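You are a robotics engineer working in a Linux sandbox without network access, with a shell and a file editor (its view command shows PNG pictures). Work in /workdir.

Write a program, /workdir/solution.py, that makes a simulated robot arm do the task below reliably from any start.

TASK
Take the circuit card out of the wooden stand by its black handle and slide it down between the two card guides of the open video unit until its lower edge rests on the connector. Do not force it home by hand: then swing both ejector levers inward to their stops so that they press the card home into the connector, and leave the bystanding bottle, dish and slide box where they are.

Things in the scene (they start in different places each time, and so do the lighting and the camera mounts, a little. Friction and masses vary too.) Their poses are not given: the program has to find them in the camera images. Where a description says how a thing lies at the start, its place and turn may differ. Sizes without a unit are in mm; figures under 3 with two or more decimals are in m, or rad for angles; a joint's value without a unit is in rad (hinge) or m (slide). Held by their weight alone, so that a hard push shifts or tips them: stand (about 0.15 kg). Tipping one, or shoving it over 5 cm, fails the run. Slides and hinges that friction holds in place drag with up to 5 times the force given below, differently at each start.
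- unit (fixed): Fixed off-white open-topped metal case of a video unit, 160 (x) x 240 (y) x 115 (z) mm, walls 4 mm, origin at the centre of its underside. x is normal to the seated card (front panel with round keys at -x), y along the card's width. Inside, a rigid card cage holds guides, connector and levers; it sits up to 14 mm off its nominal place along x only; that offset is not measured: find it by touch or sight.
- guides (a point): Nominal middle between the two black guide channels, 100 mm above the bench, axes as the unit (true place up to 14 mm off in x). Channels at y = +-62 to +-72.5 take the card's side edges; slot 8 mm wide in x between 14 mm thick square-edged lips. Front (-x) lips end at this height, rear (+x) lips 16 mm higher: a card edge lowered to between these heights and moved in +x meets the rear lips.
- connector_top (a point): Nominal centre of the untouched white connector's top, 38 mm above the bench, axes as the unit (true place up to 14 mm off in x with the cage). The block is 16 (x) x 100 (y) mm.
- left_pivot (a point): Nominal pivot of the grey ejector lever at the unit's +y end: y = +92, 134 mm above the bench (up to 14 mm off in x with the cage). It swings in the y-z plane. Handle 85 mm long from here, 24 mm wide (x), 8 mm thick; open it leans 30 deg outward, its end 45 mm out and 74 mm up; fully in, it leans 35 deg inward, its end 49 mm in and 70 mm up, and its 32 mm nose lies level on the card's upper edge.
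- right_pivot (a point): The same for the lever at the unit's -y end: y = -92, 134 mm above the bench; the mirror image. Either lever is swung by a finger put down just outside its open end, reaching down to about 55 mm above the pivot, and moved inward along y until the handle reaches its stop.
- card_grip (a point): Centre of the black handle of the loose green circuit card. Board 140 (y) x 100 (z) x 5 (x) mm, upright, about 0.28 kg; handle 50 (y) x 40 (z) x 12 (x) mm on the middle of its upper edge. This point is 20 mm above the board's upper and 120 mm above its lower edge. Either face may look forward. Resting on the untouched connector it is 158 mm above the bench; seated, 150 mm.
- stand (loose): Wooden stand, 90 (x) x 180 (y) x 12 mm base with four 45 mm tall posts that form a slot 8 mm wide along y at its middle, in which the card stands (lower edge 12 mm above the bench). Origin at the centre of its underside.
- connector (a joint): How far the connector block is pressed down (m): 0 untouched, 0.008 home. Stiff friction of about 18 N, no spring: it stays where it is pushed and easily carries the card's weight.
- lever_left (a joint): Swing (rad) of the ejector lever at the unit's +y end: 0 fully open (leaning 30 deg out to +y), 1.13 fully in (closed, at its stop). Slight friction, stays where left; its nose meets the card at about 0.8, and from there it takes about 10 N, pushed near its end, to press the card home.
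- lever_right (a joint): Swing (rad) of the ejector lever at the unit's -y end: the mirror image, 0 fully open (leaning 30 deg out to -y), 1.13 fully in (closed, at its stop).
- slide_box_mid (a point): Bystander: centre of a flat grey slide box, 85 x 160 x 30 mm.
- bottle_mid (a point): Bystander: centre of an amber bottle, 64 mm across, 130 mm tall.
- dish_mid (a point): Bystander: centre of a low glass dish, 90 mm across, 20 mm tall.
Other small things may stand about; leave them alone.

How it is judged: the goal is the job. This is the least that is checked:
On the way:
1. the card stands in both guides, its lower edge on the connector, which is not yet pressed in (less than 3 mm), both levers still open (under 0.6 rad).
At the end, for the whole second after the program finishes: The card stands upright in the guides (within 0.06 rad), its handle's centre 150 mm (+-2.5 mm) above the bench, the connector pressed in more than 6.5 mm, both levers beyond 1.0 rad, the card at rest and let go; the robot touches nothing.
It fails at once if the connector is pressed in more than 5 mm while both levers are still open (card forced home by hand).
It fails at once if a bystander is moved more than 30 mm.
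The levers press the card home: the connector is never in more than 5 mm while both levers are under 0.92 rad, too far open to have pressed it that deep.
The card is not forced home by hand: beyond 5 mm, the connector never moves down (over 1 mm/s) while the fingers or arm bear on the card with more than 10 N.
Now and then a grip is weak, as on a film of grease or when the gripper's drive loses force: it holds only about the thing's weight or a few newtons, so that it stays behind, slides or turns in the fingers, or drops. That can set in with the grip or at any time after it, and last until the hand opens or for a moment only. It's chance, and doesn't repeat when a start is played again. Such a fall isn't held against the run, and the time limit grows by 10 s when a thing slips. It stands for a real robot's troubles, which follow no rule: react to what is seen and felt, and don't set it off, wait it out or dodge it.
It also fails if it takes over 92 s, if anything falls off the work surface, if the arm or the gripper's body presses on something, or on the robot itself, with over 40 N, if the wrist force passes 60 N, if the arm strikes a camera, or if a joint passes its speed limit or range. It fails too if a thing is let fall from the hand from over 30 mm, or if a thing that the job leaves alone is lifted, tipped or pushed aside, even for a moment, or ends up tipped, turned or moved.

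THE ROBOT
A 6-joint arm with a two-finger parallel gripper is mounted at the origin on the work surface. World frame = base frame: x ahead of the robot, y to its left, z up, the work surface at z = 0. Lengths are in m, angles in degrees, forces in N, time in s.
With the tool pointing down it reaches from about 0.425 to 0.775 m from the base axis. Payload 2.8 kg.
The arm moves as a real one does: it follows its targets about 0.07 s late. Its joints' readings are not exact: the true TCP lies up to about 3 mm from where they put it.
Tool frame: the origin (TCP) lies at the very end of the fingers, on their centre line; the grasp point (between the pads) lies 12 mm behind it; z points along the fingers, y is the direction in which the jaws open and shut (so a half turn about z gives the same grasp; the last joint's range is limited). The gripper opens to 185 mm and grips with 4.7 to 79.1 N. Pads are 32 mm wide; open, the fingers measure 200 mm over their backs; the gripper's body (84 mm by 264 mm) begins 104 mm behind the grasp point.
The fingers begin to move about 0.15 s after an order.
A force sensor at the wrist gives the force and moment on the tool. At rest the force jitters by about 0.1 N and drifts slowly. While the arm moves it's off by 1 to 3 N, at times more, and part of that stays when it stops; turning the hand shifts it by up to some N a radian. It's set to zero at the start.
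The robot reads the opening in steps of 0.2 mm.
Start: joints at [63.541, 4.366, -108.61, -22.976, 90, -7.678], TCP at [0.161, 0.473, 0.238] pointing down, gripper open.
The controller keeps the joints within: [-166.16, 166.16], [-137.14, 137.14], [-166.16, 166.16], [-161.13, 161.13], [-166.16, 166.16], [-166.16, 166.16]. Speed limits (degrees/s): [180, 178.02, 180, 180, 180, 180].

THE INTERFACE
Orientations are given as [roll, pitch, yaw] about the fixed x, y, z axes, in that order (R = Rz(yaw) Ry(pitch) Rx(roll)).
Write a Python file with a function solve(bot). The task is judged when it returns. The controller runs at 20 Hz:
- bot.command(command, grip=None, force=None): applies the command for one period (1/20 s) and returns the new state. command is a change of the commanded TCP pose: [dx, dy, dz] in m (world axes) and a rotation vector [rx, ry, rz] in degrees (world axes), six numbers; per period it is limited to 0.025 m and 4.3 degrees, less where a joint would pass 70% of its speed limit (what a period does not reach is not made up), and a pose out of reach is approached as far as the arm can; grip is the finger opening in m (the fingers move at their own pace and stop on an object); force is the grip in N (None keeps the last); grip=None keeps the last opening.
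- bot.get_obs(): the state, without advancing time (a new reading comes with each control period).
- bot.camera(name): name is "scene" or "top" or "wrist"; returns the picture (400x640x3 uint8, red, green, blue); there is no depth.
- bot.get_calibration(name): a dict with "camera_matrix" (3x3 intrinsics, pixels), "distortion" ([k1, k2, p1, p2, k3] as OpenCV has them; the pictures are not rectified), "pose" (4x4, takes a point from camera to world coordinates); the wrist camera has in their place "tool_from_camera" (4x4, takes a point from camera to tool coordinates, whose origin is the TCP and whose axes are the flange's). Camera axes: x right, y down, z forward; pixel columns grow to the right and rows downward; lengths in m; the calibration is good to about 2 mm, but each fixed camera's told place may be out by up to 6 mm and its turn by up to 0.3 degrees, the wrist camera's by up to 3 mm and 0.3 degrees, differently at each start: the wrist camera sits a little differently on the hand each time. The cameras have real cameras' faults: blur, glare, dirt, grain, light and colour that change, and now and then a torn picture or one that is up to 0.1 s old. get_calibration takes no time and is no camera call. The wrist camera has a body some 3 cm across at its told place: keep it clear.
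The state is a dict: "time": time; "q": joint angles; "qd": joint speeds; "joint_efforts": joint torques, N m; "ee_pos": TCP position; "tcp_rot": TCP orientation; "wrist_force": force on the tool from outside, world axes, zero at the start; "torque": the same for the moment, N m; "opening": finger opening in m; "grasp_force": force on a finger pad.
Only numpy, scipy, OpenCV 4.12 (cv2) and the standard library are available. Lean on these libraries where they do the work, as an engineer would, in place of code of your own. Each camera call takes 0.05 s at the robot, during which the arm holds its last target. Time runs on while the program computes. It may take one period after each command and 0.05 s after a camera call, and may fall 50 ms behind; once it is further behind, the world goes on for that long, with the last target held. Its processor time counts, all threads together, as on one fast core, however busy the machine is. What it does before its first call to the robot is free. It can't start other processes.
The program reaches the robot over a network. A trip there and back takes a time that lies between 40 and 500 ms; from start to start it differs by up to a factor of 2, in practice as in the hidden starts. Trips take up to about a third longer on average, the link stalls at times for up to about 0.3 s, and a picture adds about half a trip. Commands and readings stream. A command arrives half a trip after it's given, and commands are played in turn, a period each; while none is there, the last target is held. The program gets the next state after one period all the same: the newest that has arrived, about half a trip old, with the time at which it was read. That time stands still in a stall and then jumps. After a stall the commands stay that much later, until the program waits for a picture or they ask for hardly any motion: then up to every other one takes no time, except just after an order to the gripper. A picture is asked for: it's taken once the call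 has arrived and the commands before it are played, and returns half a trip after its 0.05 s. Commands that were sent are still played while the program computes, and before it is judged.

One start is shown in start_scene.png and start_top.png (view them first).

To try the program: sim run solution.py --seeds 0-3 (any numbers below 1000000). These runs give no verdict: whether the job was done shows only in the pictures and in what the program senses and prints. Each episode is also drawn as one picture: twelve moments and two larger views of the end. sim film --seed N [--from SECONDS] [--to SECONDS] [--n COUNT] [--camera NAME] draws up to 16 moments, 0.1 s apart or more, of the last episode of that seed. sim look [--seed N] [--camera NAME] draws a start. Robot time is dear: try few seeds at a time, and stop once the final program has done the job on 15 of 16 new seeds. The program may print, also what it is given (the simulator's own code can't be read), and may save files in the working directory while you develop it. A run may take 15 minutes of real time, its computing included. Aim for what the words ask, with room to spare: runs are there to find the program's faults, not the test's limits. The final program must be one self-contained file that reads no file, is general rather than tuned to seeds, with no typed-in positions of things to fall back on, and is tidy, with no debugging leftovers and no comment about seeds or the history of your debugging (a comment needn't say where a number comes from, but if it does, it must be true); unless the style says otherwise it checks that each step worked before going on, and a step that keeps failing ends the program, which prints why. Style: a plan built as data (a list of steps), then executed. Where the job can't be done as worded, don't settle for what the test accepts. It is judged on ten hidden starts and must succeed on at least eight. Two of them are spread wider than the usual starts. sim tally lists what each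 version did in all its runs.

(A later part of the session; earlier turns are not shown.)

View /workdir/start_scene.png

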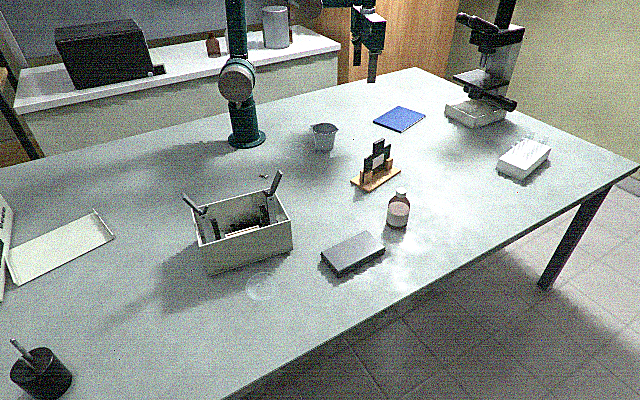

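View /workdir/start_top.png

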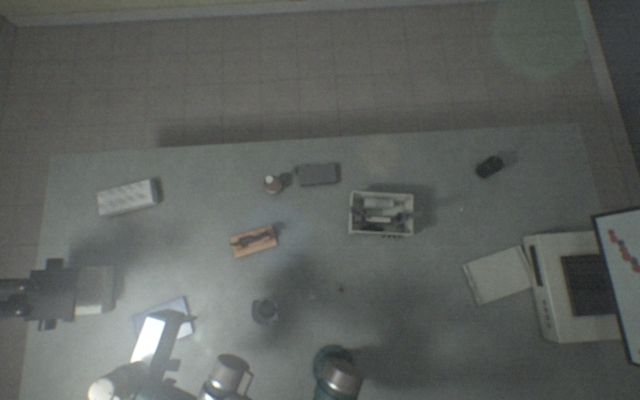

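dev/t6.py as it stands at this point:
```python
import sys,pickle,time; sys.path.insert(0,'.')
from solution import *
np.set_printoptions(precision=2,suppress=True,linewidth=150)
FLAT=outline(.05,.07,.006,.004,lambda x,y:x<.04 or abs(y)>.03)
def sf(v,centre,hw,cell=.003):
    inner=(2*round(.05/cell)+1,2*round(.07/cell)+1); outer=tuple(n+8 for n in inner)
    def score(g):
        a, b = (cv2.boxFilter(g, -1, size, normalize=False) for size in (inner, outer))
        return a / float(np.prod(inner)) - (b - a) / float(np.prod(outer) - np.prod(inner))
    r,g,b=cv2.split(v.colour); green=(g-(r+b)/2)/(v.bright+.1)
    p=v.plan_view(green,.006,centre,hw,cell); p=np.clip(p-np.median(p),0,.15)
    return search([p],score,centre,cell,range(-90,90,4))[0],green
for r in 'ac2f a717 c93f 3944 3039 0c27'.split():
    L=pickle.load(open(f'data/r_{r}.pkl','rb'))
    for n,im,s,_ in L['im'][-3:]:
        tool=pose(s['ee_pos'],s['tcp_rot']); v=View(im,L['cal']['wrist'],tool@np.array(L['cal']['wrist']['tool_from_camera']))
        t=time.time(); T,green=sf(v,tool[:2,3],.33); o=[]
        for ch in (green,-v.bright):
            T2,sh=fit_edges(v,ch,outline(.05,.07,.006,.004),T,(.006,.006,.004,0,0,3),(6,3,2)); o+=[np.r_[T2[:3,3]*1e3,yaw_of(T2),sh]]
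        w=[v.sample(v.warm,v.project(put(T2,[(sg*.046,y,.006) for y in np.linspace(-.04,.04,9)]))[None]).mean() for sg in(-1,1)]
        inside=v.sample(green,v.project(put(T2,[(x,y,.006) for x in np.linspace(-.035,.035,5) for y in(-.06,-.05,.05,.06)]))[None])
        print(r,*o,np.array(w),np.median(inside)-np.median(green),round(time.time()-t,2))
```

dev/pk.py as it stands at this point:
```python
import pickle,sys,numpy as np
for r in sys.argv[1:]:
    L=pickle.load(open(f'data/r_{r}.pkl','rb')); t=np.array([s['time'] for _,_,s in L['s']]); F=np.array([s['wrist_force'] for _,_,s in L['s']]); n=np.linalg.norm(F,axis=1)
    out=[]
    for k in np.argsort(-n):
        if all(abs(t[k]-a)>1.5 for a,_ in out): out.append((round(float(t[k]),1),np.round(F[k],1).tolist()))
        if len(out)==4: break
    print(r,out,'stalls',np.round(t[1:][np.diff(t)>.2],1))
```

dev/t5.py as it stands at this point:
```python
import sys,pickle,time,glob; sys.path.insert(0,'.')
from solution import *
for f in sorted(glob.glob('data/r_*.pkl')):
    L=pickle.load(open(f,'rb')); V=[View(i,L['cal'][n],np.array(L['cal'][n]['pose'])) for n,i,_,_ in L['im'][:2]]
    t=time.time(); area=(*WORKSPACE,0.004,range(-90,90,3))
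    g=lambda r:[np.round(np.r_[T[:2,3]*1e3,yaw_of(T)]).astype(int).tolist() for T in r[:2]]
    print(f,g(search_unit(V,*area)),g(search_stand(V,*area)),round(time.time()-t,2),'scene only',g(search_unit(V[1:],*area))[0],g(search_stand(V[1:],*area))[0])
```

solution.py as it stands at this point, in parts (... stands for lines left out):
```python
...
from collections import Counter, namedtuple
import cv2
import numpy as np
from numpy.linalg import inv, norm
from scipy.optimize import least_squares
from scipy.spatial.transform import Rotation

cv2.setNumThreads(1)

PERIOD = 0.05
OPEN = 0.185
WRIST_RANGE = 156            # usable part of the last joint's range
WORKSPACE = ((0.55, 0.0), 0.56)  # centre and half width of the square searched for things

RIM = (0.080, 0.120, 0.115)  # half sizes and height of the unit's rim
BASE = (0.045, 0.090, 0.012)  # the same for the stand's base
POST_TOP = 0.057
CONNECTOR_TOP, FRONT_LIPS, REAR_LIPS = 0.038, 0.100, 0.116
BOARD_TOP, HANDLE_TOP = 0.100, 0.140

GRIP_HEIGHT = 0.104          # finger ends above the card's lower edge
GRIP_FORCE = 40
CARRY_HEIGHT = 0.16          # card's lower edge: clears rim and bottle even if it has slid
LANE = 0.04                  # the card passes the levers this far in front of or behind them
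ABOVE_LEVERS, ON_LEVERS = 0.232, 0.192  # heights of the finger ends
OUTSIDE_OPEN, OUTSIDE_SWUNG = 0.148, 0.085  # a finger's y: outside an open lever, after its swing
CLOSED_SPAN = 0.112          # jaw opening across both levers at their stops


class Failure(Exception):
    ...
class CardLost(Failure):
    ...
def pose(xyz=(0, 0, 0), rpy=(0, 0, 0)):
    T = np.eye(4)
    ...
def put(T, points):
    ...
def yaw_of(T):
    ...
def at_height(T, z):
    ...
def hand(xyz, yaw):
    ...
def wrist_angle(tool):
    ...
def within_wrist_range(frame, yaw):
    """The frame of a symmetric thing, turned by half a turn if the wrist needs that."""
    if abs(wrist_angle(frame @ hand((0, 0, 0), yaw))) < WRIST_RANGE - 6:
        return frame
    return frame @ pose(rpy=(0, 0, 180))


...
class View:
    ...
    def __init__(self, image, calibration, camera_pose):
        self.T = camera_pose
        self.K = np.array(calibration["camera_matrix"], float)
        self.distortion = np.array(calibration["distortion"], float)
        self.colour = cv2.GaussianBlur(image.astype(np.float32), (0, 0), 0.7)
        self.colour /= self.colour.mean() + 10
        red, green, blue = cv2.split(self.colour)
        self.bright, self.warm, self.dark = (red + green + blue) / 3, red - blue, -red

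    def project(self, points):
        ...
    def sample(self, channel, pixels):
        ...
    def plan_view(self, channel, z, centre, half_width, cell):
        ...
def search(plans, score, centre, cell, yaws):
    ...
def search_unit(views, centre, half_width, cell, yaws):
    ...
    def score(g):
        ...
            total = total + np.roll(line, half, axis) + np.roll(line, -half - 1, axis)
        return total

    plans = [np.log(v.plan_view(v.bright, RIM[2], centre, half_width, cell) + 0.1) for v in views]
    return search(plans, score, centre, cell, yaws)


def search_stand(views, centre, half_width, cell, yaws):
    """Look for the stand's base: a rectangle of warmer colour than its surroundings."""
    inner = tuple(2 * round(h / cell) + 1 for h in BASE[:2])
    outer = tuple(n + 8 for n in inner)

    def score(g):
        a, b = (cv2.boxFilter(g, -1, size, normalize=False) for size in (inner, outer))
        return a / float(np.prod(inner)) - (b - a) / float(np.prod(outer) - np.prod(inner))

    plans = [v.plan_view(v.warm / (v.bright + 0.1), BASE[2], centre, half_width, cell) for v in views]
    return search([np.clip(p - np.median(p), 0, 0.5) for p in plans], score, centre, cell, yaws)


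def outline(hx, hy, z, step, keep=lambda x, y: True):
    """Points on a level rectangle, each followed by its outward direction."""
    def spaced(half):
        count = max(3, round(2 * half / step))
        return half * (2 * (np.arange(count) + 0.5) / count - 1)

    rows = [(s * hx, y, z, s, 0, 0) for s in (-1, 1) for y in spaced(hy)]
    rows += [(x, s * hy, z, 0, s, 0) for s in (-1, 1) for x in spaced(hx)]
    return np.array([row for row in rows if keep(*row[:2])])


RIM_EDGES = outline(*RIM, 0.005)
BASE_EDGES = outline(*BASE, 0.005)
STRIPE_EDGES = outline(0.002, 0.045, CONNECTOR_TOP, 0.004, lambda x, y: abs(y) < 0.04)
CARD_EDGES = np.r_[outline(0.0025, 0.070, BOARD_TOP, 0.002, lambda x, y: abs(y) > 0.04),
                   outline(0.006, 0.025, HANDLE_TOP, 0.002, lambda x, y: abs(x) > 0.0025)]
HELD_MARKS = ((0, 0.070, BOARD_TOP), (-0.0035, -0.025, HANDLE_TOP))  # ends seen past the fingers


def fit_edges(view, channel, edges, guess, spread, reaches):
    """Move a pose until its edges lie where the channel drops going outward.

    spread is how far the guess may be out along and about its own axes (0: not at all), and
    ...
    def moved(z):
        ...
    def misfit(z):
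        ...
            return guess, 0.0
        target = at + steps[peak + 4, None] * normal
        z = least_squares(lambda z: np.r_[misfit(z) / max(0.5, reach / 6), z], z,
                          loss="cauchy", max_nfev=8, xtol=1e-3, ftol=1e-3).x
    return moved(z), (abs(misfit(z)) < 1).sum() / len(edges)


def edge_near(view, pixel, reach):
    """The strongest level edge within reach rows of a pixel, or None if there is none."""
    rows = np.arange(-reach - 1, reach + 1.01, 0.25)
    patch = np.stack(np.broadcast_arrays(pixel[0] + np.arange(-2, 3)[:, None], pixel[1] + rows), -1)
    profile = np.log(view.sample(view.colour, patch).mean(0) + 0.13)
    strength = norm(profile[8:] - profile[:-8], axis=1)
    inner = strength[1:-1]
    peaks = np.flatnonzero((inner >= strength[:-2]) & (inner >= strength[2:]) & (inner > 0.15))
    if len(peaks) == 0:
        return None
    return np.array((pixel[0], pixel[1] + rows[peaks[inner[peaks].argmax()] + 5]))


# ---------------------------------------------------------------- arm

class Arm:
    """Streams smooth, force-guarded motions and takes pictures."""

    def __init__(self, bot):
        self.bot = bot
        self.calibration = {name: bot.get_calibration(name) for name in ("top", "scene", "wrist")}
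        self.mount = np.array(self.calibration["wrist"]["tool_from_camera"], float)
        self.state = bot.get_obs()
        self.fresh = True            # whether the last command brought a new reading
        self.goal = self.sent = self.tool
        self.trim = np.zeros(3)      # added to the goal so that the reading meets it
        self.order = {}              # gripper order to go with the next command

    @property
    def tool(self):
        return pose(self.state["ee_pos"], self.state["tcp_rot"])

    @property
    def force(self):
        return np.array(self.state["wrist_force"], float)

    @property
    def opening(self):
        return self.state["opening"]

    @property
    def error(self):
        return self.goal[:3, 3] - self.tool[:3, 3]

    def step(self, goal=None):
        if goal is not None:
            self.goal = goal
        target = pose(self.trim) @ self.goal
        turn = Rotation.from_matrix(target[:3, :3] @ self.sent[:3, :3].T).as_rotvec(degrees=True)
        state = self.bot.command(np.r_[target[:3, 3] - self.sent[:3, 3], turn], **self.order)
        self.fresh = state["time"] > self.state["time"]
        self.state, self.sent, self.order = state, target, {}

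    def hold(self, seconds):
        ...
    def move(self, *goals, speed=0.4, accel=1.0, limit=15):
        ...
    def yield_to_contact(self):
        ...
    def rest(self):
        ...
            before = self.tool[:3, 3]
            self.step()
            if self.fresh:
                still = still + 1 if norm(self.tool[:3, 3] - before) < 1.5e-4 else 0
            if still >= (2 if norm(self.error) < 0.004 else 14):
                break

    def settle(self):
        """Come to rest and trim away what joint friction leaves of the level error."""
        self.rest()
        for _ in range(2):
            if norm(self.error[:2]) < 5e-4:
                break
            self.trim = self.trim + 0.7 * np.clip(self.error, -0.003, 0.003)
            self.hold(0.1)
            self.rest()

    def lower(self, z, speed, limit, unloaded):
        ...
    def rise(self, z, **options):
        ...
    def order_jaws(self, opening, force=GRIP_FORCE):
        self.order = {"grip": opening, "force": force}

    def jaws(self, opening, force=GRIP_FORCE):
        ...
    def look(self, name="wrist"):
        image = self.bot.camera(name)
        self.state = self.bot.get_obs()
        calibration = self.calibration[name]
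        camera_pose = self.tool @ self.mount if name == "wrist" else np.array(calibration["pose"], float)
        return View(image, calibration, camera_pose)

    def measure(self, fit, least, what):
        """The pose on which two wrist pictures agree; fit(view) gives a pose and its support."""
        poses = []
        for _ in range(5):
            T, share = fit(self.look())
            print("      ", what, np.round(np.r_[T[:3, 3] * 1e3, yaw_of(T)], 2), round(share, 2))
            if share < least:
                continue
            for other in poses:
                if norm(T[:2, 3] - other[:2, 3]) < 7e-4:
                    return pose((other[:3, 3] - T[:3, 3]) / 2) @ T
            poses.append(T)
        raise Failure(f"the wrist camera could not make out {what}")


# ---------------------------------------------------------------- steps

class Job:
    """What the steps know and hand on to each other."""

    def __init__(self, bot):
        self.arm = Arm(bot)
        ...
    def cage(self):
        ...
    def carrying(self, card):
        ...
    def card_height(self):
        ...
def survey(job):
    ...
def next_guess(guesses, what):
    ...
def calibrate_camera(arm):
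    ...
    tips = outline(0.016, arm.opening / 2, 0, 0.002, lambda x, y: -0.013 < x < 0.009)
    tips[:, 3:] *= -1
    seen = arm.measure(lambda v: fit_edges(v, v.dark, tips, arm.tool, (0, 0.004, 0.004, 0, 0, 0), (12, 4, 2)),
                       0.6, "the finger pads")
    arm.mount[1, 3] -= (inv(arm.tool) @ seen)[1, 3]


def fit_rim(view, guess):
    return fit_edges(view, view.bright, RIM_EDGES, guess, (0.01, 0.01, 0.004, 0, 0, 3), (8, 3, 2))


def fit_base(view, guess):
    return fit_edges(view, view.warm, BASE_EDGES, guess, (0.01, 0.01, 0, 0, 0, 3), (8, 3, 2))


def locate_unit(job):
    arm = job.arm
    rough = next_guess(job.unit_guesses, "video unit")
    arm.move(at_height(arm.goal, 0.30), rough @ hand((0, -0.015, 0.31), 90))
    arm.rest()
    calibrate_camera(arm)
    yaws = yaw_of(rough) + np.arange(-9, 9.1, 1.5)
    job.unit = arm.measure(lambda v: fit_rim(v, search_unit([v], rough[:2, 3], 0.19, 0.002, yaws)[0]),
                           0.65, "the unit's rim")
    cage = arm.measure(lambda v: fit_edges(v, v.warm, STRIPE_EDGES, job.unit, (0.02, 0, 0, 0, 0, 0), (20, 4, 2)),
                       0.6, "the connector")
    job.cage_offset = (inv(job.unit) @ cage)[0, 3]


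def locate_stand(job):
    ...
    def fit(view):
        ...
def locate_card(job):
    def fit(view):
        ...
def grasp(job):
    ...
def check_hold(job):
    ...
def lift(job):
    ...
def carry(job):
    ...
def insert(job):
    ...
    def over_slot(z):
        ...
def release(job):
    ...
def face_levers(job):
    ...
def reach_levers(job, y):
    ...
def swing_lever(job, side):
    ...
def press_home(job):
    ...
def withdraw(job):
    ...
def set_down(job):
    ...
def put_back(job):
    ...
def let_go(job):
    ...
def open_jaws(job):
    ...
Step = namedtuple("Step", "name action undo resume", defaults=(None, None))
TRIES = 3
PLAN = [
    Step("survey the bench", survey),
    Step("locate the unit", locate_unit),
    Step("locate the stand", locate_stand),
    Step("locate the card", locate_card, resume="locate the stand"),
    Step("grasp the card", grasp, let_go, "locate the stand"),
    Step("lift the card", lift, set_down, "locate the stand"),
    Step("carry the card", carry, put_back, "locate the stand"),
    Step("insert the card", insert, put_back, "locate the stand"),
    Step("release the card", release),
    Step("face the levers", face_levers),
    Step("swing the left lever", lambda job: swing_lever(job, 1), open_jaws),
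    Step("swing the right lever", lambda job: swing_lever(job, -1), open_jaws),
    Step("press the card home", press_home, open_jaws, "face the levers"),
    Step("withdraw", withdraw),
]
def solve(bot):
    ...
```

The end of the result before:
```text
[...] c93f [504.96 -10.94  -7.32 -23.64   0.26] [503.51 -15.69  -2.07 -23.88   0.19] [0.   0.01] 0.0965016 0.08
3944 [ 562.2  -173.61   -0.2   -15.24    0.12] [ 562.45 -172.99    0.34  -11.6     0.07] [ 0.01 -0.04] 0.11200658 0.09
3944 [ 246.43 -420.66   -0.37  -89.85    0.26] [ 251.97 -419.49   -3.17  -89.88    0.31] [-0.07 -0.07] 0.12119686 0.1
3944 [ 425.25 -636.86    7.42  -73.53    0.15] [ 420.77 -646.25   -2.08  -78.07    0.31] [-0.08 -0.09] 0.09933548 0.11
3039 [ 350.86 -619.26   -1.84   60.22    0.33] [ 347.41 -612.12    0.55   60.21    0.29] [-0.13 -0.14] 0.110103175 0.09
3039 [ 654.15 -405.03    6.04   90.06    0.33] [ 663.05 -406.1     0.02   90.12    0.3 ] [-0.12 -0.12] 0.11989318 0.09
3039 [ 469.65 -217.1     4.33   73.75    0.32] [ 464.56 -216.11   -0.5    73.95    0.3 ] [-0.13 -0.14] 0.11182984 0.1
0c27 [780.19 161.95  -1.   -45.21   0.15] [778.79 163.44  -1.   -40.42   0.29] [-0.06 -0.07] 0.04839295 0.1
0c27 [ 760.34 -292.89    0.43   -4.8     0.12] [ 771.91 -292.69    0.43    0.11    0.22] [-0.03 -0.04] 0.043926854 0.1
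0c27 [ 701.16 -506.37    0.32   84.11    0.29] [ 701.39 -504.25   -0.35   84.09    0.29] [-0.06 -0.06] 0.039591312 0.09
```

```bash
cd /workdir; cp solution.py dev/v3.py; python3 - <<'E'
s=open('solution.py').read()
def rep(a,b,n=1):
    global s
    assert s.count(a)>=1,a
    s=s.replace(a,b)
def between(a,b,new):
    global s
    i=s.index(a); j=s.index(b,i) if b else len(s); s=s[:i]+new+s[j:]

rep("WRIST_RANGE = 156            # usable part of the last joint's range","WRIST_RANGE = 160            # usable part of the last joint's range")
rep("< WRIST_RANGE - 6","< WRIST_RANGE - 10")
rep("POST_TOP = 0.057\n","WALL, FLOOR, POST_TOP = 0.004, 0.004, 0.057\n")
rep("GRIP_FORCE = 40\n","LYING_GRIP = 0.122           # pads' middle from the lower edge when the card is picked up flat\nGRIP_FORCE, FULL_FORCE = 40, 79\n")
rep("        self.bright, self.warm, self.dark = (red + green + blue) / 3, red - blue, -red\n",
"        self.bright, self.warm, self.dark = (red + green + blue) / 3, red - blue, -red\n        self.green = (green - (red + blue) / 2) / (self.bright + 0.1)\n")
between("def search_stand(","def outline(",'''def search_patch(plans, half_sizes, contrast, centre, cell, yaws):
    """Look for a rectangle in which the plan views stand out from their surroundings."""
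    inner = tuple(2 * round(h / cell) + 1 for h in half_sizes)
    outer = tuple(n + 8 for n in inner)

    def score(g):
        a, b = (cv2.boxFilter(g, -1, size, normalize=False) for size in (inner, outer))
        return a / float(np.prod(inner)) - (b - a) / float(np.prod(outer) - np.prod(inner))

    return search([np.clip(p - np.median(p), 0, contrast) for p in plans], score, centre, cell, yaws)


def search_stand(views, centre, half_width, cell, yaws):
    plans = [v.plan_view(v.warm / (v.bright + 0.1), BASE[2], centre, half_width, cell) for v in views]
    return search_patch(plans, BASE[:2], 0.5, centre, cell, yaws)


''')
rep("HELD_MARKS =","LYING_EDGES = outline(0.050, 0.070, 0.006, 0.004)\nHELD_MARKS =")
rep('''def edge_near(''','''def fit_rim(view, guess):
    return fit_edges(view, view.bright, RIM_EDGES, guess, (0.01, 0.01, 0.004, 0, 0, 3), (8, 3, 2))


def fit_base(view, guess):
    return fit_edges(view, view.warm, BASE_EDGES, guess, (0.01, 0.01, 0, 0, 0, 3), (8, 3, 2))


def find_stand(view, rough):
    yaws = yaw_of(rough) + np.arange(-15, 15.1, 1.5)
    return fit_base(view, at_height(search_stand([view], rough[:2, 3], 0.17, 0.002, yaws)[0], rough[2, 3]))


def find_standing_card(view, stand):
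    """The card in the stand's slot: a scan along the slot for its ends, then an edge fit."""
    shifts = np.arange(-0.045, 0.045, 0.0005)
    ends = CARD_EDGES[CARD_EDGES[:, 4] != 0]
    slot = stand @ pose((0, 0, BASE[2]))

    def darkness(outward):
        points = ends[:, :3] + outward * ends[:, 3:] + shifts[:, None, None] * (0, 1, 0)
        return view.sample(view.dark, view.project(put(slot, points)).reshape(len(shifts), -1, 2))

    score = np.tanh((darkness(-0.001) - darkness(0.001)) / 0.2).sum(1)
    guess = slot @ pose((0, shifts[score.argmax()], 0))
    return fit_edges(view, view.dark, CARD_EDGES, guess, (0.002, 0.002, 0.002, 0, 0, 1), (6, 3, 2))


def find_lying_card(view, centre):
    """The board lying on the bench; the pose's x runs from its middle to the gold contacts."""
    green = np.zeros_like(view.green)
    green[1:360, 1:-1] = (view.green - np.median(view.green))[1:360, 1:-1]  # less the green gripper body
    plan = view.plan_view(green, 0.006, centre, 0.32, 0.003)
    guesses = search_patch([plan], (0.05, 0.07), 0.1, centre, 0.003, range(-90, 90, 4))[:2]
    board, share = max((fit_edges(view, view.green, LYING_EDGES, T, (0.006, 0.006, 0, 0, 0, 3), (6, 3, 2))
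                        for T in guesses), key=lambda fit: fit[1])

    def gold(end):
        strip = [[(end * x, y, 0.006) for y in np.linspace(-0.04, 0.04, 9)] for x in np.linspace(0.04, 0.048, 5)]
        return view.sample(view.warm, view.project(put(board, strip)).reshape(5, 9, 2)).mean(1).max()

    return (board if gold(1) > gold(-1) else board @ pose(rpy=(0, 0, 180))), share


def find_handle_on_rim(view, unit):
    """The side and y at which a leaning card's handle hides the bright rim, or None."""
    ys = np.arange(-0.1, 0.1, 0.001)
    for side in (-1, 1):
        line = [(side * (RIM[0] - WALL / 2), y, RIM[2]) for y in ys]
        brightness = view.sample(view.bright, view.project(put(unit, line))[None])[0]
        hidden = brightness < 0.7 * np.percentile(brightness, 75)
        if 35 < hidden.sum() < 70 and ys[hidden].std() < 0.022:
            return side, ys[hidden].mean()
    return None


def edge_near(''')
between("def fit_rim(view, guess):\n    return fit_edges(view, view.bright, RIM_EDGES, guess, (0.01, 0.01, 0.004, 0, 0, 3), (8, 3, 2))\n\n\ndef fit_base(view, guess):\n    return fit_edges(view, view.warm, BASE_EDGES, guess, (0.01, 0.01, 0, 0, 0, 3), (8, 3, 2))\n\n\ndef locate_unit","def locate_unit","")

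# arm
rep("        self.order = {}              # gripper order to go with the next command\n","        self.order = {}              # gripper order to go with the next command\n        self.watch_grip = False      # tighten the jaws if the pads' force sags\n")
rep('''        target = pose(self.trim) @ self.goal
''','''        if self.watch_grip and self.grip_is_weak:
            self.order_jaws(0, FULL_FORCE)
        target = pose(self.trim) @ self.goal
''')
rep('''    @property
    def error(self):''','''    @property
    def grip_is_weak(self):
        return self.state["grasp_force"] < 0.6 * GRIP_FORCE

    @property
    def error(self):''')
rep('''        self.order = {"grip": opening, "force": force}''','''        self.order, self.watch_grip = {"grip": opening, "force": force}, False''')
between("    def settle(self):","    def rise(",'''    def feel(self, direction, distance, speed, limit, unloaded):
        """Go straight along a direction; returns True if a contact stopped the tool first.

        The goal never gets far ahead of the last reading, which bounds the contact force
        however late the readings come. Any steady error across the way is trimmed away.
        """
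        direction = np.array(direction, float)
        lead = 0.0012 + 0.1 * speed
        for _ in range(round((3 * abs(distance) / speed + 2) / PERIOD)):
            if norm(self.force - unloaded) > limit:
                self.yield_to_contact()
                return True
            if distance < 1e-6:
                return False
            behind = self.error @ direction
            if self.fresh:
                self.trim = np.clip(self.trim + 0.06 * (self.error - behind * direction), -0.0015, 0.0015)
            stride = min(speed * PERIOD, distance, max(0, lead - behind))
            distance -= stride
            self.step(pose(stride * direction) @ self.goal)
        return True

    def lower(self, z, speed, limit, unloaded):
        return self.feel((0, 0, -1), self.goal[2, 3] - z, speed, limit, unloaded)

''')
rep('''    def measure(self, fit, least, what):
        """The pose on which two wrist pictures agree; fit(view) gives a pose and its support."""
        poses = []''','''    def measure(self, fit, least, what, within=7e-4):
        """The pose on which two wrist pictures agree; fit(view) gives a pose and its support."""
        poses = []''')
rep("< 7e-4:\n","< within:\n")

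between("# ---------------------------------------------------------------- steps",None,'''# ---------------------------------------------------------------- the job

class Job:
    """What the steps know and hand on to each other."""

    def __init__(self, bot):
        self.arm = Arm(bot)
        self.unit_guesses, self.stand_guesses = [], []
        self.unit = self.stand = self.card = None
        self.cage_offset = 0.0
        self.held = None             # the card in the tool's frame
        self.marks = []              # where the held card's ends were in the wrist picture
        self.lane = 1                # side of the guides on which the card was brought up
        self.lying = None            # a fallen card's board, flat on the bench
        self.leaning = []            # (side, y) of the places in the case to try for a fallen card

    @property
    def cage(self):
        return self.unit @ pose((self.cage_offset, 0, 0))

    @property
    def outward(self):
        """1 if the unit frame's x points away from the robot (to the rear), else -1."""
        return np.sign(self.unit[:2, 0] @ self.unit[:2, 3])

    def turn_unit_frame(self):
        self.unit, self.cage_offset = self.unit @ pose(rpy=(0, 0, 180)), -self.cage_offset

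    def face_unit(self, yaw):
        """Choose the unit's frame so that the wrist can take this yaw in it."""
        if within_wrist_range(self.unit, yaw) is not self.unit:
            self.turn_unit_frame()

    def refit_unit(self, least):
        self.unit = self.arm.measure(lambda view: fit_rim(view, self.unit), least, "the unit's rim")

    def carrying(self, card):
        """The tool pose that brings the held card to the given pose."""
        return card @ inv(self.held)

    def card_height(self):
        return (self.arm.tool @ self.held)[2, 3] - self.unit[2, 3]

    def require_card(self):
        if self.arm.opening < 0.008:
            raise CardLost("the card fell out of the fingers")

    def card_has_slipped(self):
        self.require_card()
        for _ in range(3):
            view = self.arm.look()
            print("       hold", [edge_near(view, mark, 1.5) for mark in self.marks], self.arm.state["grasp_force"], self.arm.force)
            if all(edge_near(view, mark, 1.5) is not None for mark in self.marks):
                return False
        return True

    def route(self):
        """Card poses from above the stand, past the lever, to the lane beside the guides."""
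        x, y = (inv(self.cage) @ self.stand)[:2, 3]
        share = 0.24 / max(abs(y), 0.24)
        gate = (self.lane * max(LANE, self.lane * x * share), y * share, CARRY_HEIGHT)
        return [self.stand @ pose((0, 0, CARRY_HEIGHT)), self.cage @ pose(gate),
                self.cage @ pose((self.lane * LANE, 0, CARRY_HEIGHT))]


def survey(job):
    views = [job.arm.look("top"), job.arm.look("scene")]
    area = (*WORKSPACE, 0.004, range(-90, 90, 3))
    job.unit_guesses = search_unit(views, *area)
    job.stand_guesses = search_stand(views, *area)


def next_guess(guesses, what):
    while guesses:
        guess = guesses.pop(0)
        if 0.36 < norm(guess[:2, 3]) < 0.80:
            return within_wrist_range(guess, 90)
    raise Failure(f"no {what} is seen within reach")


def calibrate_camera(arm):
    """Correct the wrist camera's place across the jaws from the ends of the open pads."""
    tips = outline(0.016, arm.opening / 2, 0, 0.002, lambda x, y: -0.013 < x < 0.009)
    tips[:, 3:] *= -1
    seen = arm.measure(lambda v: fit_edges(v, v.dark, tips, arm.tool, (0, 0.004, 0.004, 0, 0, 0), (12, 4, 2)),
                       0.6, "the finger pads")
    arm.mount[1, 3] -= (inv(arm.tool) @ seen)[1, 3]


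def locate_unit(job):
    arm = job.arm
    rough = next_guess(job.unit_guesses, "video unit")
    arm.move(at_height(arm.goal, 0.30), rough @ hand((0, -0.015, 0.31), 90))
    arm.rest()
    calibrate_camera(arm)
    yaws = yaw_of(rough) + np.arange(-9, 9.1, 1.5)
    job.unit = arm.measure(lambda v: fit_rim(v, search_unit([v], rough[:2, 3], 0.19, 0.002, yaws)[0]),
                           0.65, "the unit's rim")
    cage = arm.measure(lambda v: fit_edges(v, v.warm, STRIPE_EDGES, job.unit, (0.02, 0, 0, 0, 0, 0), (20, 4, 2)),
                       0.6, "the connector")
    job.cage_offset = (inv(job.unit) @ cage)[0, 3]


def locate_stand(job):
    arm = job.arm
    rough = job.stand if job.stand is not None else next_guess(job.stand_guesses, "stand")
    rough, job.stand = at_height(rough, job.unit[2, 3]), None
    arm.move(at_height(arm.goal, max(arm.goal[2, 3], 0.26)), rough @ hand((0, -0.02, 0.26), 90))
    arm.rest()
    job.stand = arm.measure(lambda view: find_stand(view, rough), 0.6, "the stand")


def locate_card(job):
    job.card = job.arm.measure(lambda view: find_standing_card(view, job.stand), 0.45, "the card in the stand")


def grasp(job):
    arm = job.arm
    arm.order_jaws(0.045)
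    arm.move(job.card @ hand((0, 0, HANDLE_TOP + 0.03), 90))
    arm.jaws(0.045)
    arm.move(job.card @ hand((0, 0, GRIP_HEIGHT), 90), speed=0.1, limit=8)
    arm.rest()
    arm.jaws(0)
    if not 0.009 < arm.opening < 0.015:
        raise Failure(f"the jaws closed to {arm.opening * 1e3:.0f} mm, not on the handle")
    card = arm.measure(lambda v: fit_edges(v, v.dark, CARD_EDGES, job.card, (0.002, 0, 0, 0, 0, 0.5), (5, 2)),
                       0.25, "the gripped card")
    job.held = inv(arm.tool) @ card
    view = arm.look()
    job.marks = [edge_near(view, pixel, 7) for pixel in view.project(put(card, HELD_MARKS))]
    print("       marks", job.marks, view.project(put(card, HELD_MARKS)).tolist())
    if any(mark is None for mark in job.marks):
        raise Failure("the gripped card's ends are not where they should be")


def lift(job):
    arm = job.arm
    arm.move(pose((0, 0, 0.012)) @ arm.goal, accel=0.4)
    arm.rest()
    if job.card_has_slipped():
        raise Failure("the card did not come along with the fingers")
    if arm.grip_is_weak:
        raise Failure("the jaws have lost their force")
    arm.watch_grip = True


def carry(job):
    """Bring the card past the lever, to just in front of or behind the guides."""
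    job.face_unit(90)
    job.lane = 1 if (inv(job.cage) @ job.stand)[0, 3] > 0 else -1
    job.arm.move(*map(job.carrying, [at_height(job.card, CARRY_HEIGHT), *job.route()[1:]]))
    job.arm.rest()
    if job.card_has_slipped():
        raise Failure("the card has slipped in the fingers")
    job.refit_unit(0.5)


def insert(job):
    """Lower the card into the guides until it touches the connector."""
    arm = job.arm
    offset = np.zeros(2)

    def over_slot(z):
        return job.carrying(job.cage @ pose((*offset, z)))

    arm.move(over_slot(0.15), over_slot(0.136), speed=0.1, limit=7)
    for sideways in (0, 0, 0.002, -0.002, 0):
        arm.rest()
        job.require_card()
        unloaded = arm.force
        stages = ((FRONT_LIPS - 0.005, 0.025, 4), (0.06, 0.035, 5),
                  (CONNECTOR_TOP + 0.005, 0.02, 4), (CONNECTOR_TOP - 0.005, 0.005, 3.5))
        touched = any(arm.lower(over_slot(z)[2, 3], speed, limit, unloaded) for z, speed, limit in stages)
        height = job.card_height()
        print("       touched", touched, height, arm.force - unloaded, arm.opening, arm.state["grasp_force"], arm.trim)
        job.require_card()
        if height < CONNECTOR_TOP + 0.005:
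            return
        if height < CONNECTOR_TOP + 0.036 and job.card_has_slipped():
            return  # it slid down ahead of the hand and already stands on the connector
        arm.move(over_slot(REAR_LIPS + 0.008), speed=0.06, limit=45)
        if height > FRONT_LIPS - 0.004:  # the height tells on which lips it stood
            offset[0] -= 0.0015 * job.outward * np.sign(height - (FRONT_LIPS + REAR_LIPS) / 2)
        offset[1] = sideways
        arm.move(over_slot(REAR_LIPS + 0.012))
    raise Failure("the card does not go into the guides")


def release(job):
    arm = job.arm
    opening = arm.opening + 0.025
    arm.jaws(opening)
    if arm.opening < opening - 0.01:
        raise Failure("the jaws do not open")
    arm.rise(ABOVE_LEVERS)


def face_levers(job):
    """Turn the jaws across the levers and place the unit anew with the hand turned so."""
    arm = job.arm
    if job.outward < 0:
        job.turn_unit_frame()
    arm.rise(ABOVE_LEVERS)
    arm.order_jaws(OPEN)
    arm.move(job.cage @ hand((0, 0, ABOVE_LEVERS), 0))
    arm.rest()
    job.refit_unit(0.6)


def reach_levers(job, y):
    """Put the open jaws down to the levers' handles, with their middle at y."""
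    arm = job.arm
    arm.rise(ABOVE_LEVERS)
    arm.order_jaws(OPEN)
    arm.move(job.cage @ hand((0, y, ABOVE_LEVERS), 0))
    arm.jaws(OPEN)
    arm.move(job.cage @ hand((0, y, ON_LEVERS), 0), speed=0.06, limit=8)


def swing_lever(job, side):
    """Swing one lever to just short of the card, far enough for the jaws to span both."""
    middle = OUTSIDE_OPEN - OPEN / 2
    span = 2 * (OUTSIDE_SWUNG - middle)
    reach_levers(job, side * middle)
    job.arm.jaws(span, 20)
    if job.arm.opening > span + 0.008:
        raise Failure("the lever stopped short")
    job.arm.jaws(span + 0.012, 20)


def press_home(job):
    """Squeeze both levers, harder and harder, until they stand at their stops."""
    arm = job.arm
    reach_levers(job, 0)
    arm.rest()
    unloaded = arm.force
    for force in (12, 25, 40, 55, 70):
        before = arm.opening
        arm.jaws(CLOSED_SPAN - 0.02, force)
        across = (arm.force - unloaded) @ job.cage[:3, 1]
        print("       squeeze", arm.opening, arm.state["grasp_force"], across, arm.force - unloaded)
        if arm.opening < CLOSED_SPAN - 0.012:
            raise Failure("the jaws did not meet both levers")
        if abs(across) > 0.3 * force:  # one lever takes most of the load: give way to it
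            arm.move(pose(0.0015 * np.sign(across) * job.cage[:3, 1]) @ arm.goal, limit=30)
        elif arm.state["grasp_force"] > 24 and arm.opening < CLOSED_SPAN + 0.007 and before - arm.opening < 0.0015:
            return
        if norm(arm.force - unloaded) > 35:
            break
    raise Failure(f"the levers stopped {arm.opening * 1e3:.0f} mm apart, short of their stops")


def withdraw(job):
    arm = job.arm
    arm.jaws(0.15)
    arm.rise(ABOVE_LEVERS + 0.03)
    arm.rest()
    arm.look()


# ---------------------------------------------------------------- after a slip

def let_go(job):
    job.arm.jaws(0.045)


def open_jaws(job):
    job.arm.jaws(OPEN)


def set_down(job):
    """Lower the card until the stand's base carries it, and let go."""
    arm = job.arm
    for shift in (0.0015, -0.003, 0.0045, -0.006, 0):
        arm.rest()
        unloaded = arm.force
        arm.lower(arm.goal[2, 3] - job.card_height() + BASE[2] - 0.003, 0.03, 4, unloaded)
        print("       set down", job.card_height())
        job.require_card()
        if job.card_height() < POST_TOP - 0.006:
            return let_go(job)
        arm.move(pose((0, 0, 0.008)) @ arm.goal, limit=45)
        arm.move(pose(shift * job.stand[:3, 0]) @ arm.goal)
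    raise Failure("the card does not go back into the stand")


def put_back(job):
    """Take the card back to the stand, where it comes to rest straight for a new grasp."""
    arm = job.arm
    job.require_card()
    route = job.route()[::-1]
    if norm((arm.goal @ job.held - route[0])[:2, 3]) > 0.15:
        route = route[1:]
    arm.rise(job.carrying(route[0])[2, 3], speed=0.15, limit=45)
    arm.move(*map(job.carrying, route))
    arm.rest()
    job.require_card()
    job.stand = arm.measure(lambda view: find_stand(view, job.stand), 0.4, "the stand")
    arm.move(job.carrying(job.stand @ pose((0, 0, 0.105))), speed=0.1, limit=7)
    set_down(job)


# ---------------------------------------------------------------- after a fall

def stands_in_guides(job):
    """Feel with the jaws for the handle of a card that stands on the connector."""
    arm = job.arm
    arm.order_jaws(0.045)
    arm.move(job.cage @ hand((0, 0, ABOVE_LEVERS), 90), speed=0.25)
    arm.jaws(0.045)
    arm.move(job.cage @ hand((0, 0, CONNECTOR_TOP + HANDLE_TOP - 0.02), 90), speed=0.07, limit=7)
    arm.jaws(0, 10)
    found = 0.009 < arm.opening < 0.015
    if not found:
        arm.rise(ABOVE_LEVERS)
    return found


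def find_fallen_card(job):
    """Look along the card's way; returns the step that can take it from where it is."""
    arm = job.arm
    job.face_unit(90)
    if norm((arm.goal - job.cage)[:2, 3]) < LANE / 2 and stands_in_guides(job):
        return "release the card"
    arm.rise(0.28, limit=30)
    arm.order_jaws(OPEN)
    between = pose((job.stand - job.unit)[:3, 3] / 2) @ job.unit
    for place in (job.unit, within_wrist_range(between, 90), job.stand):
        arm.move(place @ hand((0, 0, 0.33), 90))
        arm.rest()
        for view in (arm.look(), arm.look()):
            job.lying, share = find_lying_card(view, place[:2, 3])
            print("       lying", share, job.lying[:2, 3], yaw_of(job.lying))
            if share > 0.6:
                return "clear the lying card"
            if place is job.unit and (handle := find_handle_on_rim(view, job.unit)):
                job.leaning = [handle]
                return "gather the leaning card"
            if place is job.stand and find_standing_card(view, find_stand(view, job.stand)[0])[1] > 0.5:
                return "locate the stand"
    job.leaning = [(side, y) for y in (0, 0.035, -0.035) for side in (job.lane, -job.lane)]
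    return "gather the leaning card"


def gather_leaning_card(job):
    """Close the jaws just above the rim on a card that leans in the case, which rights it."""
    arm = job.arm
    for side, y in job.leaning:
        x = side * 0.048
        arm.rise(ABOVE_LEVERS)
        arm.order_jaws(0.125)
        arm.move(job.unit @ hand((x, y, ABOVE_LEVERS), 90), job.unit @ hand((x, y, 0.16), 90))
        arm.move(job.unit @ hand((x, y, RIM[2] + 0.005), 90), speed=0.06, limit=7)
        for opening in np.arange(0.12, 0.01, -0.004):
            arm.order_jaws(opening, 15)
            arm.step()
        arm.jaws(0, 15)
        print("       gather", side, y, arm.opening, arm.force)
        if arm.opening > 0.008:
            job.lane, job.held = side, inv(arm.tool) @ job.unit @ pose((x, y, FLOOR))
            arm.order_jaws(0)
            arm.move(pose((0, 0, 0.015)) @ arm.goal, speed=0.04, limit=40)
            arm.rest()
            if not 0.009 < arm.opening < 0.015:
                raise Failure("the jaws did not get the leaning card's handle")
            return
    raise Failure("the card is nowhere to be found")


def obstacles(job):
    """Points on the unit's walls and levers and on the stand."""
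    walls = [outline(*RIM[:2], z, 0.005)[:, :3] for z in (0.01, RIM[2])]
    levers = [(job.cage_offset + x, side * (0.096 + 0.045 * u), 0.134 + 0.076 * u)
              for x in (-0.012, 0.012) for side in (-1, 1) for u in np.linspace(0, 1, 6)]
    stand = np.r_[BASE_EDGES[:, :3], outline(0.018, 0.07, POST_TOP, 0.005)[:, :3]]
    return np.r_[put(job.unit, np.vstack([*walls, levers])), put(job.stand, stand)]


def hand_fits(tool, opening, points):
    """Whether fingers, body and camera can go straight down to the bench at this pose."""
    x, y, height = (put(inv(tool), points) * (1, 1, -1)).T
    fingers = (abs(x) < 0.018) & (abs(y) < opening / 2 + 0.008 + 0.11 * height)
    body = (abs(x) < 0.047) & (abs(y) < 0.137) & (height > 0.12)
    camera = (abs(x - 0.078) < 0.035) & (abs(y) < 0.04) & (height > 0.18)
    return not (fingers | body | camera).any()


def lying_grasp(board):
    """Tool pose and opening for the handle's narrow sides, the board on the camera's side."""
    tool = board @ hand((BOARD_TOP / 2 - LYING_GRIP, 0, 0), 0)
    excess = wrist_angle(tool) - np.clip(wrist_angle(tool), -WRIST_RANGE, WRIST_RANGE)
    return tool @ pose(rpy=(0, 0, -excess)), 0.06 + 0.0007 * abs(excess)


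def can_pick_up(board, points):
    x, y, z = put(inv(board), points).T
    overhung = ((abs(x) < 0.055) & (abs(y) < 0.075) & (z > 0.12)).any()
    tool, opening = lying_grasp(board)
    return not overhung and 0.42 < norm(tool[:2, 3]) < 0.76 and hand_fits(tool, opening, points)


def plan_drag(board, points):
    """A fingertip pose on the board and the shortest clear drag after which it can be picked up."""
    low = points[points[:, 2] < 0.03]

    def touches(T):
        x, y, _ = put(inv(T), low).T
        return ((abs(x) < 0.05) & (abs(y) < 0.07) | (abs(x + 0.07) < 0.02) & (abs(y) < 0.025)).sum()

    for length in (0.03, 0.06, 0.09, 0.12):
        for heading in np.radians(range(0, 360, 20)):
            shift = length * np.array((np.cos(heading), np.sin(heading), 0))
            way = [pose(u * shift) for u in (0, 0.25, 0.5, 0.75, 1, 1.15)]
            if any(touches(T @ board) > touches(board) for T in way):
                continue
            if not all(can_pick_up(T @ board, points) for T in way[-2:]):
                continue
            for yaw in range(0, 180, 15):
                tool = within_wrist_range(pose(put(board, (-0.01, 0, 0)), (0, 0, yaw)), 0) @ hand((0, 0, 0), 0)
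                if all(hand_fits(T @ tool, 0, points) and norm((T @ tool)[:2, 3]) > 0.42 for T in way):
                    return tool, shift
    raise Failure("the hand cannot get at the fallen card")


def clear_lying_card(job):
    """Place the lying card exactly; if the hand has no room there, drag it out first."""
    arm = job.arm
    for _ in range(3):
        spot = job.lying[:2, 3]
        above = at_height(arm.goal, 0.28)
        above[:2, 3] = spot - 0.05 * above[:2, 0]
        arm.order_jaws(OPEN)
        arm.move(at_height(arm.goal, 0.28), above)
        arm.rest()
        job.lying = at_height(arm.measure(lambda view: find_lying_card(view, spot), 0.55, "the lying card", 0.002), 0)
        stand, share = find_stand(arm.look(), job.stand)
        if share > 0.5:
            job.stand = stand
        if can_pick_up(job.lying, obstacles(job)):
            return
        tool, shift = plan_drag(job.lying, obstacles(job))
        print("       drag", shift)
        arm.order_jaws(0)
        arm.move(at_height(tool, 0.25), speed=0.25)
        arm.move(at_height(tool, 0.022), speed=0.2, limit=8)
        arm.rest()
        if not arm.lower(-0.002, 0.012, 8, arm.force):
            raise Failure("the fingertips did not meet the lying card")
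        arm.move(pose((0, 0, -0.001)) @ arm.goal, limit=40)
        arm.move(pose(shift) @ arm.goal, speed=0.07, limit=35)
        arm.move(pose((0, 0, 0.02)) @ arm.goal, limit=50)
        job.lying = pose(shift) @ job.lying
    raise Failure("the fallen card cannot be dragged clear")


def pick_up_lying_card(job):
    arm = job.arm
    tool, opening = lying_grasp(job.lying)
    arm.order_jaws(opening)
    arm.move(at_height(tool, 0.25))
    arm.jaws(opening)
    arm.move(at_height(tool, 0.14), at_height(tool, 0.018), speed=0.12, limit=7)
    arm.rest()
    arm.lower(-0.005, 0.012, 4, arm.force)
    arm.move(pose((0, 0, 0.001)) @ arm.goal, limit=40)
    arm.jaws(0, 60)
    print("       picked", arm.opening, arm.tool[2, 3], arm.force)
    if not 0.046 < arm.opening < 0.054:
        arm.jaws(opening)
        raise Failure("the jaws did not get the lying card's handle")
    arm.move(at_height(arm.goal, 0.27), accel=0.6)
    job.require_card()


def swing_card_upright(job):
    """Turn the card upright in the pads by pushing its lower edge against the rear wall."""
    arm = job.arm
    if job.outward < 0:
        job.turn_unit_frame()
    wall = RIM[0] - WALL - 0.0025  # the card's middle when it lies against the wall

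    def swung(slope, lean, edge_x, edge_z):
        grip = (edge_x - LYING_GRIP * np.cos(np.radians(slope)), 0, edge_z + LYING_GRIP * np.sin(np.radians(slope)))
        return job.unit @ pose(grip, (0, lean, 0)) @ hand((0, 0, -0.005), 0)

    arm.move(swung(0, 0, wall + 0.03, 0.275), accel=0.6)
    arm.move(swung(50, 50, wall - 0.012, 0.17), swung(50, 50, wall - 0.012, 0.098), speed=0.15)
    job.require_card()
    arm.order_jaws(0, 30)
    arm.move(swung(50, 50, wall, 0.098))
    for slope in np.linspace(50, 82, 50):
        arm.step(swung(slope, 50 * (82 - slope) / 32, wall, 0.098))
        if norm(arm.force) > 30:
            raise Failure("the card does not turn in the pads")
    print("       swung", arm.opening, arm.force)
    arm.move(swung(82, 0, wall, 0.06), speed=0.08)
    job.require_card()
    arm.rest()
    arm.look()


def square_card(job):
    """Press the card flat on the rear wall, then set it on the rim: that places it in the hand."""
    arm = job.arm
    rearward = job.unit[:3, 0]
    if not arm.feel(rearward, 0.035, 0.012, 9, arm.force):
        raise Failure("the card did not meet the wall")
    arm.rest()
    print("       flat", arm.force, (inv(job.unit) @ arm.tool)[:3, 3])
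    arm.order_jaws(0, 60)
    job.held = inv(arm.tool) @ job.unit @ pose((RIM[0] - WALL - 0.0025, 0, 0.06))
    job.held[1, 3], job.marks = 0, []
    arm.move(pose(-0.005 * rearward) @ arm.goal, limit=40)
    over_rim = job.carrying(job.unit @ pose((RIM[0] - WALL / 2, 0, RIM[2] + 0.02)))
    arm.move(at_height(arm.goal, over_rim[2, 3]), speed=0.15)
    arm.move(over_rim)
    arm.rest()
    if not arm.lower(over_rim[2, 3] - 0.04, 0.012, 3, arm.force):
        job.require_card()
        raise Failure("the card did not meet the rim")
    card = arm.tool @ job.held
    print("       rim", job.card_height())
    job.held = inv(arm.tool) @ at_height(card, job.unit[2, 3] + RIM[2])
    job.lane = 1
    arm.move(job.carrying(job.unit @ pose((RIM[0] - 0.01, 0, 0.15))), limit=40)
    arm.move(job.carrying(job.route()[-1]))
    arm.rest()
    x = (inv(arm.tool) @ job.unit)[0, 3]
    job.refit_unit(0.4)
    job.held[0, 3] += (inv(arm.tool) @ job.unit)[0, 3] - x  # along x, the touch on the wall counts


# ---------------------------------------------------------------- plan

# After a step comes the one it returns, or else `then`, or else the next in the list. A failed
# step is undone and the plan goes on at `resume` (by default the same step); if the card was
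# lost it goes on at SEARCH.
Step = namedtuple("Step", "name action undo resume then", defaults=(None, None, None))
SEARCH, END = "find the fallen card", "end"
TRIES = 3

PLAN = [
    Step("survey the bench", survey),
    Step("locate the unit", locate_unit),
    Step("locate the stand", locate_stand),
    Step("locate the card", locate_card, resume="locate the stand"),
    Step("grasp the card", grasp, let_go, "locate the stand"),
    Step("lift the card", lift, set_down, "locate the stand"),
    Step("carry the card", carry, put_back, "locate the stand"),
    Step("insert the card", insert, put_back, "locate the stand"),
    Step("release the card", release),
    Step("face the levers", face_levers),
    Step("swing the left lever", lambda job: swing_lever(job, 1), open_jaws),
    Step("swing the right lever", lambda job: swing_lever(job, -1), open_jaws),
    Step("press the card home", press_home, open_jaws, "face the levers"),
    Step("withdraw", withdraw, then=END),

    Step(SEARCH, find_fallen_card),
    Step("gather the leaning card", gather_leaning_card, let_go, SEARCH),
    Step("put the card in the stand", put_back, then="locate the stand"),
    Step("clear the lying card", clear_lying_card, resume=SEARCH),
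    Step("pick up the lying card", pick_up_lying_card, resume="clear the lying card"),
    Step("swing the card upright", swing_card_upright),
    Step("square the card", square_card, then="insert the card"),
]


def solve(bot):
    job = Job(bot)
    names = [step.name for step in PLAN]
    failures = Counter()
    name = names[0]

    def say(text):
        print(f"{job.arm.state['time']:5.1f} s  {text}")

    while name != END:
        step = PLAN[names.index(name)]
        try:
            name = step.action(job) or step.then or names[names.index(name) + 1]
            say(f"{step.name}: done")
        except Failure as failure:
            say(f"{step.name}: {failure}")
            failures[step.name] += 1
            if failures[step.name] >= TRIES:
                return say(f"Giving up: '{step.name}' failed {TRIES} times.")
            name = SEARCH if isinstance(failure, CardLost) else step.resume or step.name
            try:
                if step.undo and name != SEARCH or step.undo is let_go:
                    step.undo(job)
            except CardLost:
                name = SEARCH
            except Failure as second:
                return say(f"Giving up: could not undo '{step.name}': {second}")
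''')
open('solution.py','w').write(s)
E
cat > dev/t7.py <<'E'
import sys,pickle,time,glob; sys.path.insert(0,'.')
from solution import *
np.set_printoptions(precision=3,suppress=True,linewidth=150)
class J: pass
for r in 'ac2f a717 c93f 3944 3039 0c27'.split():
    L=pickle.load(open(f'data/r_{r}.pkl','rb')); V=[]
    for n,im,s,_ in L['im'][-3:]:
        tool=pose(s['ee_pos'],s['tcp_rot']); V.append((tool,View(im,L['cal']['wrist'],tool@np.array(L['cal']['wrist']['tool_from_camera']))))
    j=J(); g=lambda t:pose((*t[:2,3],0),(0,0,yaw_of(t)-90))
    j.stand,a=find_stand(V[0][1],g(V[0][0])); j.unit,b=fit_rim(V[2][1],g(V[2][0])); j.cage_offset=0
    print(r,round(a,2),round(b,2),'rim gap',find_handle_on_rim(V[2][1],j.unit),'standing',find_standing_card(V[0][1],j.stand)[1])
    for tool,v in V:
        t=time.time(); T,sh=find_lying_card(v,tool[:2,3]); print('   ',T[:2,3],round(yaw_of(T)),round(sh,2),round(time.time()-t,2),end=' ')
        if sh>.6:
            ok=can_pick_up(T,obstacles(j)); print(ok,round(wrist_angle(lying_grasp(T)[0])),end=' ')
            if not ok:
                try: t=time.time(); print(plan_drag(T,obstacles(j))[1],time.time()-t,end='')
                except Failure as e: print(e,end='')
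        print()
for f in sorted(glob.glob('data/r_*.pkl')):
    L=pickle.load(open(f,'rb'))
    for n,im,s,_ in L['im']:
        if n=='wrist' and .24<s['ee_pos'][2]<.27 and s['time']<9:
            tool=pose(s['ee_pos'],s['tcp_rot']); v=View(im,L['cal']['wrist'],tool@np.array(L['cal']['wrist']['tool_from_camera']))
            st,a=find_stand(v,g(tool)); c,b=find_standing_card(v,st); print(f,round(a,2),round(b,2),(inv(st)@c)[:3,3]*1e3); break
E
python3 dev/t7.py
```

```text
ac2f 0.73 0.96 rim gap None standing 0.33064516129032256
    [ 0.493 -0.151] -34 0.67 0.06 False 12 [-0.03  -0.052  0.   ] 0.022202491760253906
    [ 0.496 -0.153] -35 0.73 0.07 False 13 the hand cannot get at the fallen card
    [ 0.531 -0.105] -107 0.22 0.07 
a717 1.0 0.94 rim gap None standing 0.3548387096774194
    [ 0.533 -0.065] -57 0.78 0.06 False 48 [-0.03  0.    0.  ] 0.0058672428131103516
    [ 0.534 -0.066] -57 1.0 0.06 False 48 [-0.03  0.    0.  ] 0.005699634552001953
    [ 0.404 -0.282] -8 0.21 0.06 
c93f 1.0 0.94 rim gap None standing 0.3467741935483871
    [ 0.505 -0.012] 156 0.88 0.06 False -160 [0.09 0.   0.  ] 0.02316427230834961
    [ 0.505 -0.013] 156 0.97 0.07 False -160 [0.09 0.   0.  ] 0.028977155685424805
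    [ 0.487 -0.248] -11 0.22 0.08 
3944 1.0 0.93 rim gap None standing 0.5564516129032258
    [ 0.553 -0.086] 5 0.1 0.08 
    [ 0.588 -0.168] 43 0.92 0.07 False -73 [0.03 0.   0.  ] 0.0038204193115234375
    [ 0.588 -0.17 ] 43 0.68 0.08 False -73 [0.03 0.   0.  ] 0.002767801284790039
3039 1.0 0.88 rim gap (1, np.float64(0.009000000000000095)) standing 0.4435483870967742
    [ 0.603 -0.626] -31 0.23 0.09 
    [ 0.713 -0.225] 68 0.17 0.06 
    [0.441 0.155] 164 0.24 0.06 
0c27 1.0 0.86 rim gap (-1, np.float64(-0.005999999999999919)) standing 0.4596774193548387
    [0.525 0.57 ] 46 0.0 0.06 
    [ 0.134 -0.078] 74 0.14 0.08 
    [ 0.564 -0.136] 0 0.19 0.08 
data/r_0c27.pkl 0.99 0.94 [ 0.114  4.298 14.398]
data/r_1d8a.pkl 0.99 0.69 [ 0.888  3.2   15.07 ]
data/r_3039.pkl 0.96 0.85 [ 0.386 -2.453 15.679]
data/r_3944.pkl 0.96 0.87 [ 0.258 -0.272 13.536]
data/r_3fb6.pkl 0.74 0.67 [ 0.422  4.955 10.533]
data/r_43a8.pkl 0.86 0.83 [ 0.074  3.282 11.702]
data/r_596d.pkl 0.88 0.98 [ 0.493  3.143 11.194]
data/r_5aab.pkl 0.99 0.92 [-0.446  2.961 12.576]
data/r_840f.pkl 0.99 0.81 [ 0.378 -1.296 13.693]
data/r_a717.pkl 0.96 0.96 [-0.49   2.141 14.332]
data/r_ac2f.pkl 0.86 0.94 [-0.989 -2.162 11.885]
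data/r_c36c.pkl 0.97 0.96 [ 0.135  3.511 12.487]
data/r_c93f.pkl 0.99 0.96 [-0.247 -0.324 13.76 ]
data/r_da11.pkl 0.99 0.96 [-0.677  0.715 12.791]
```

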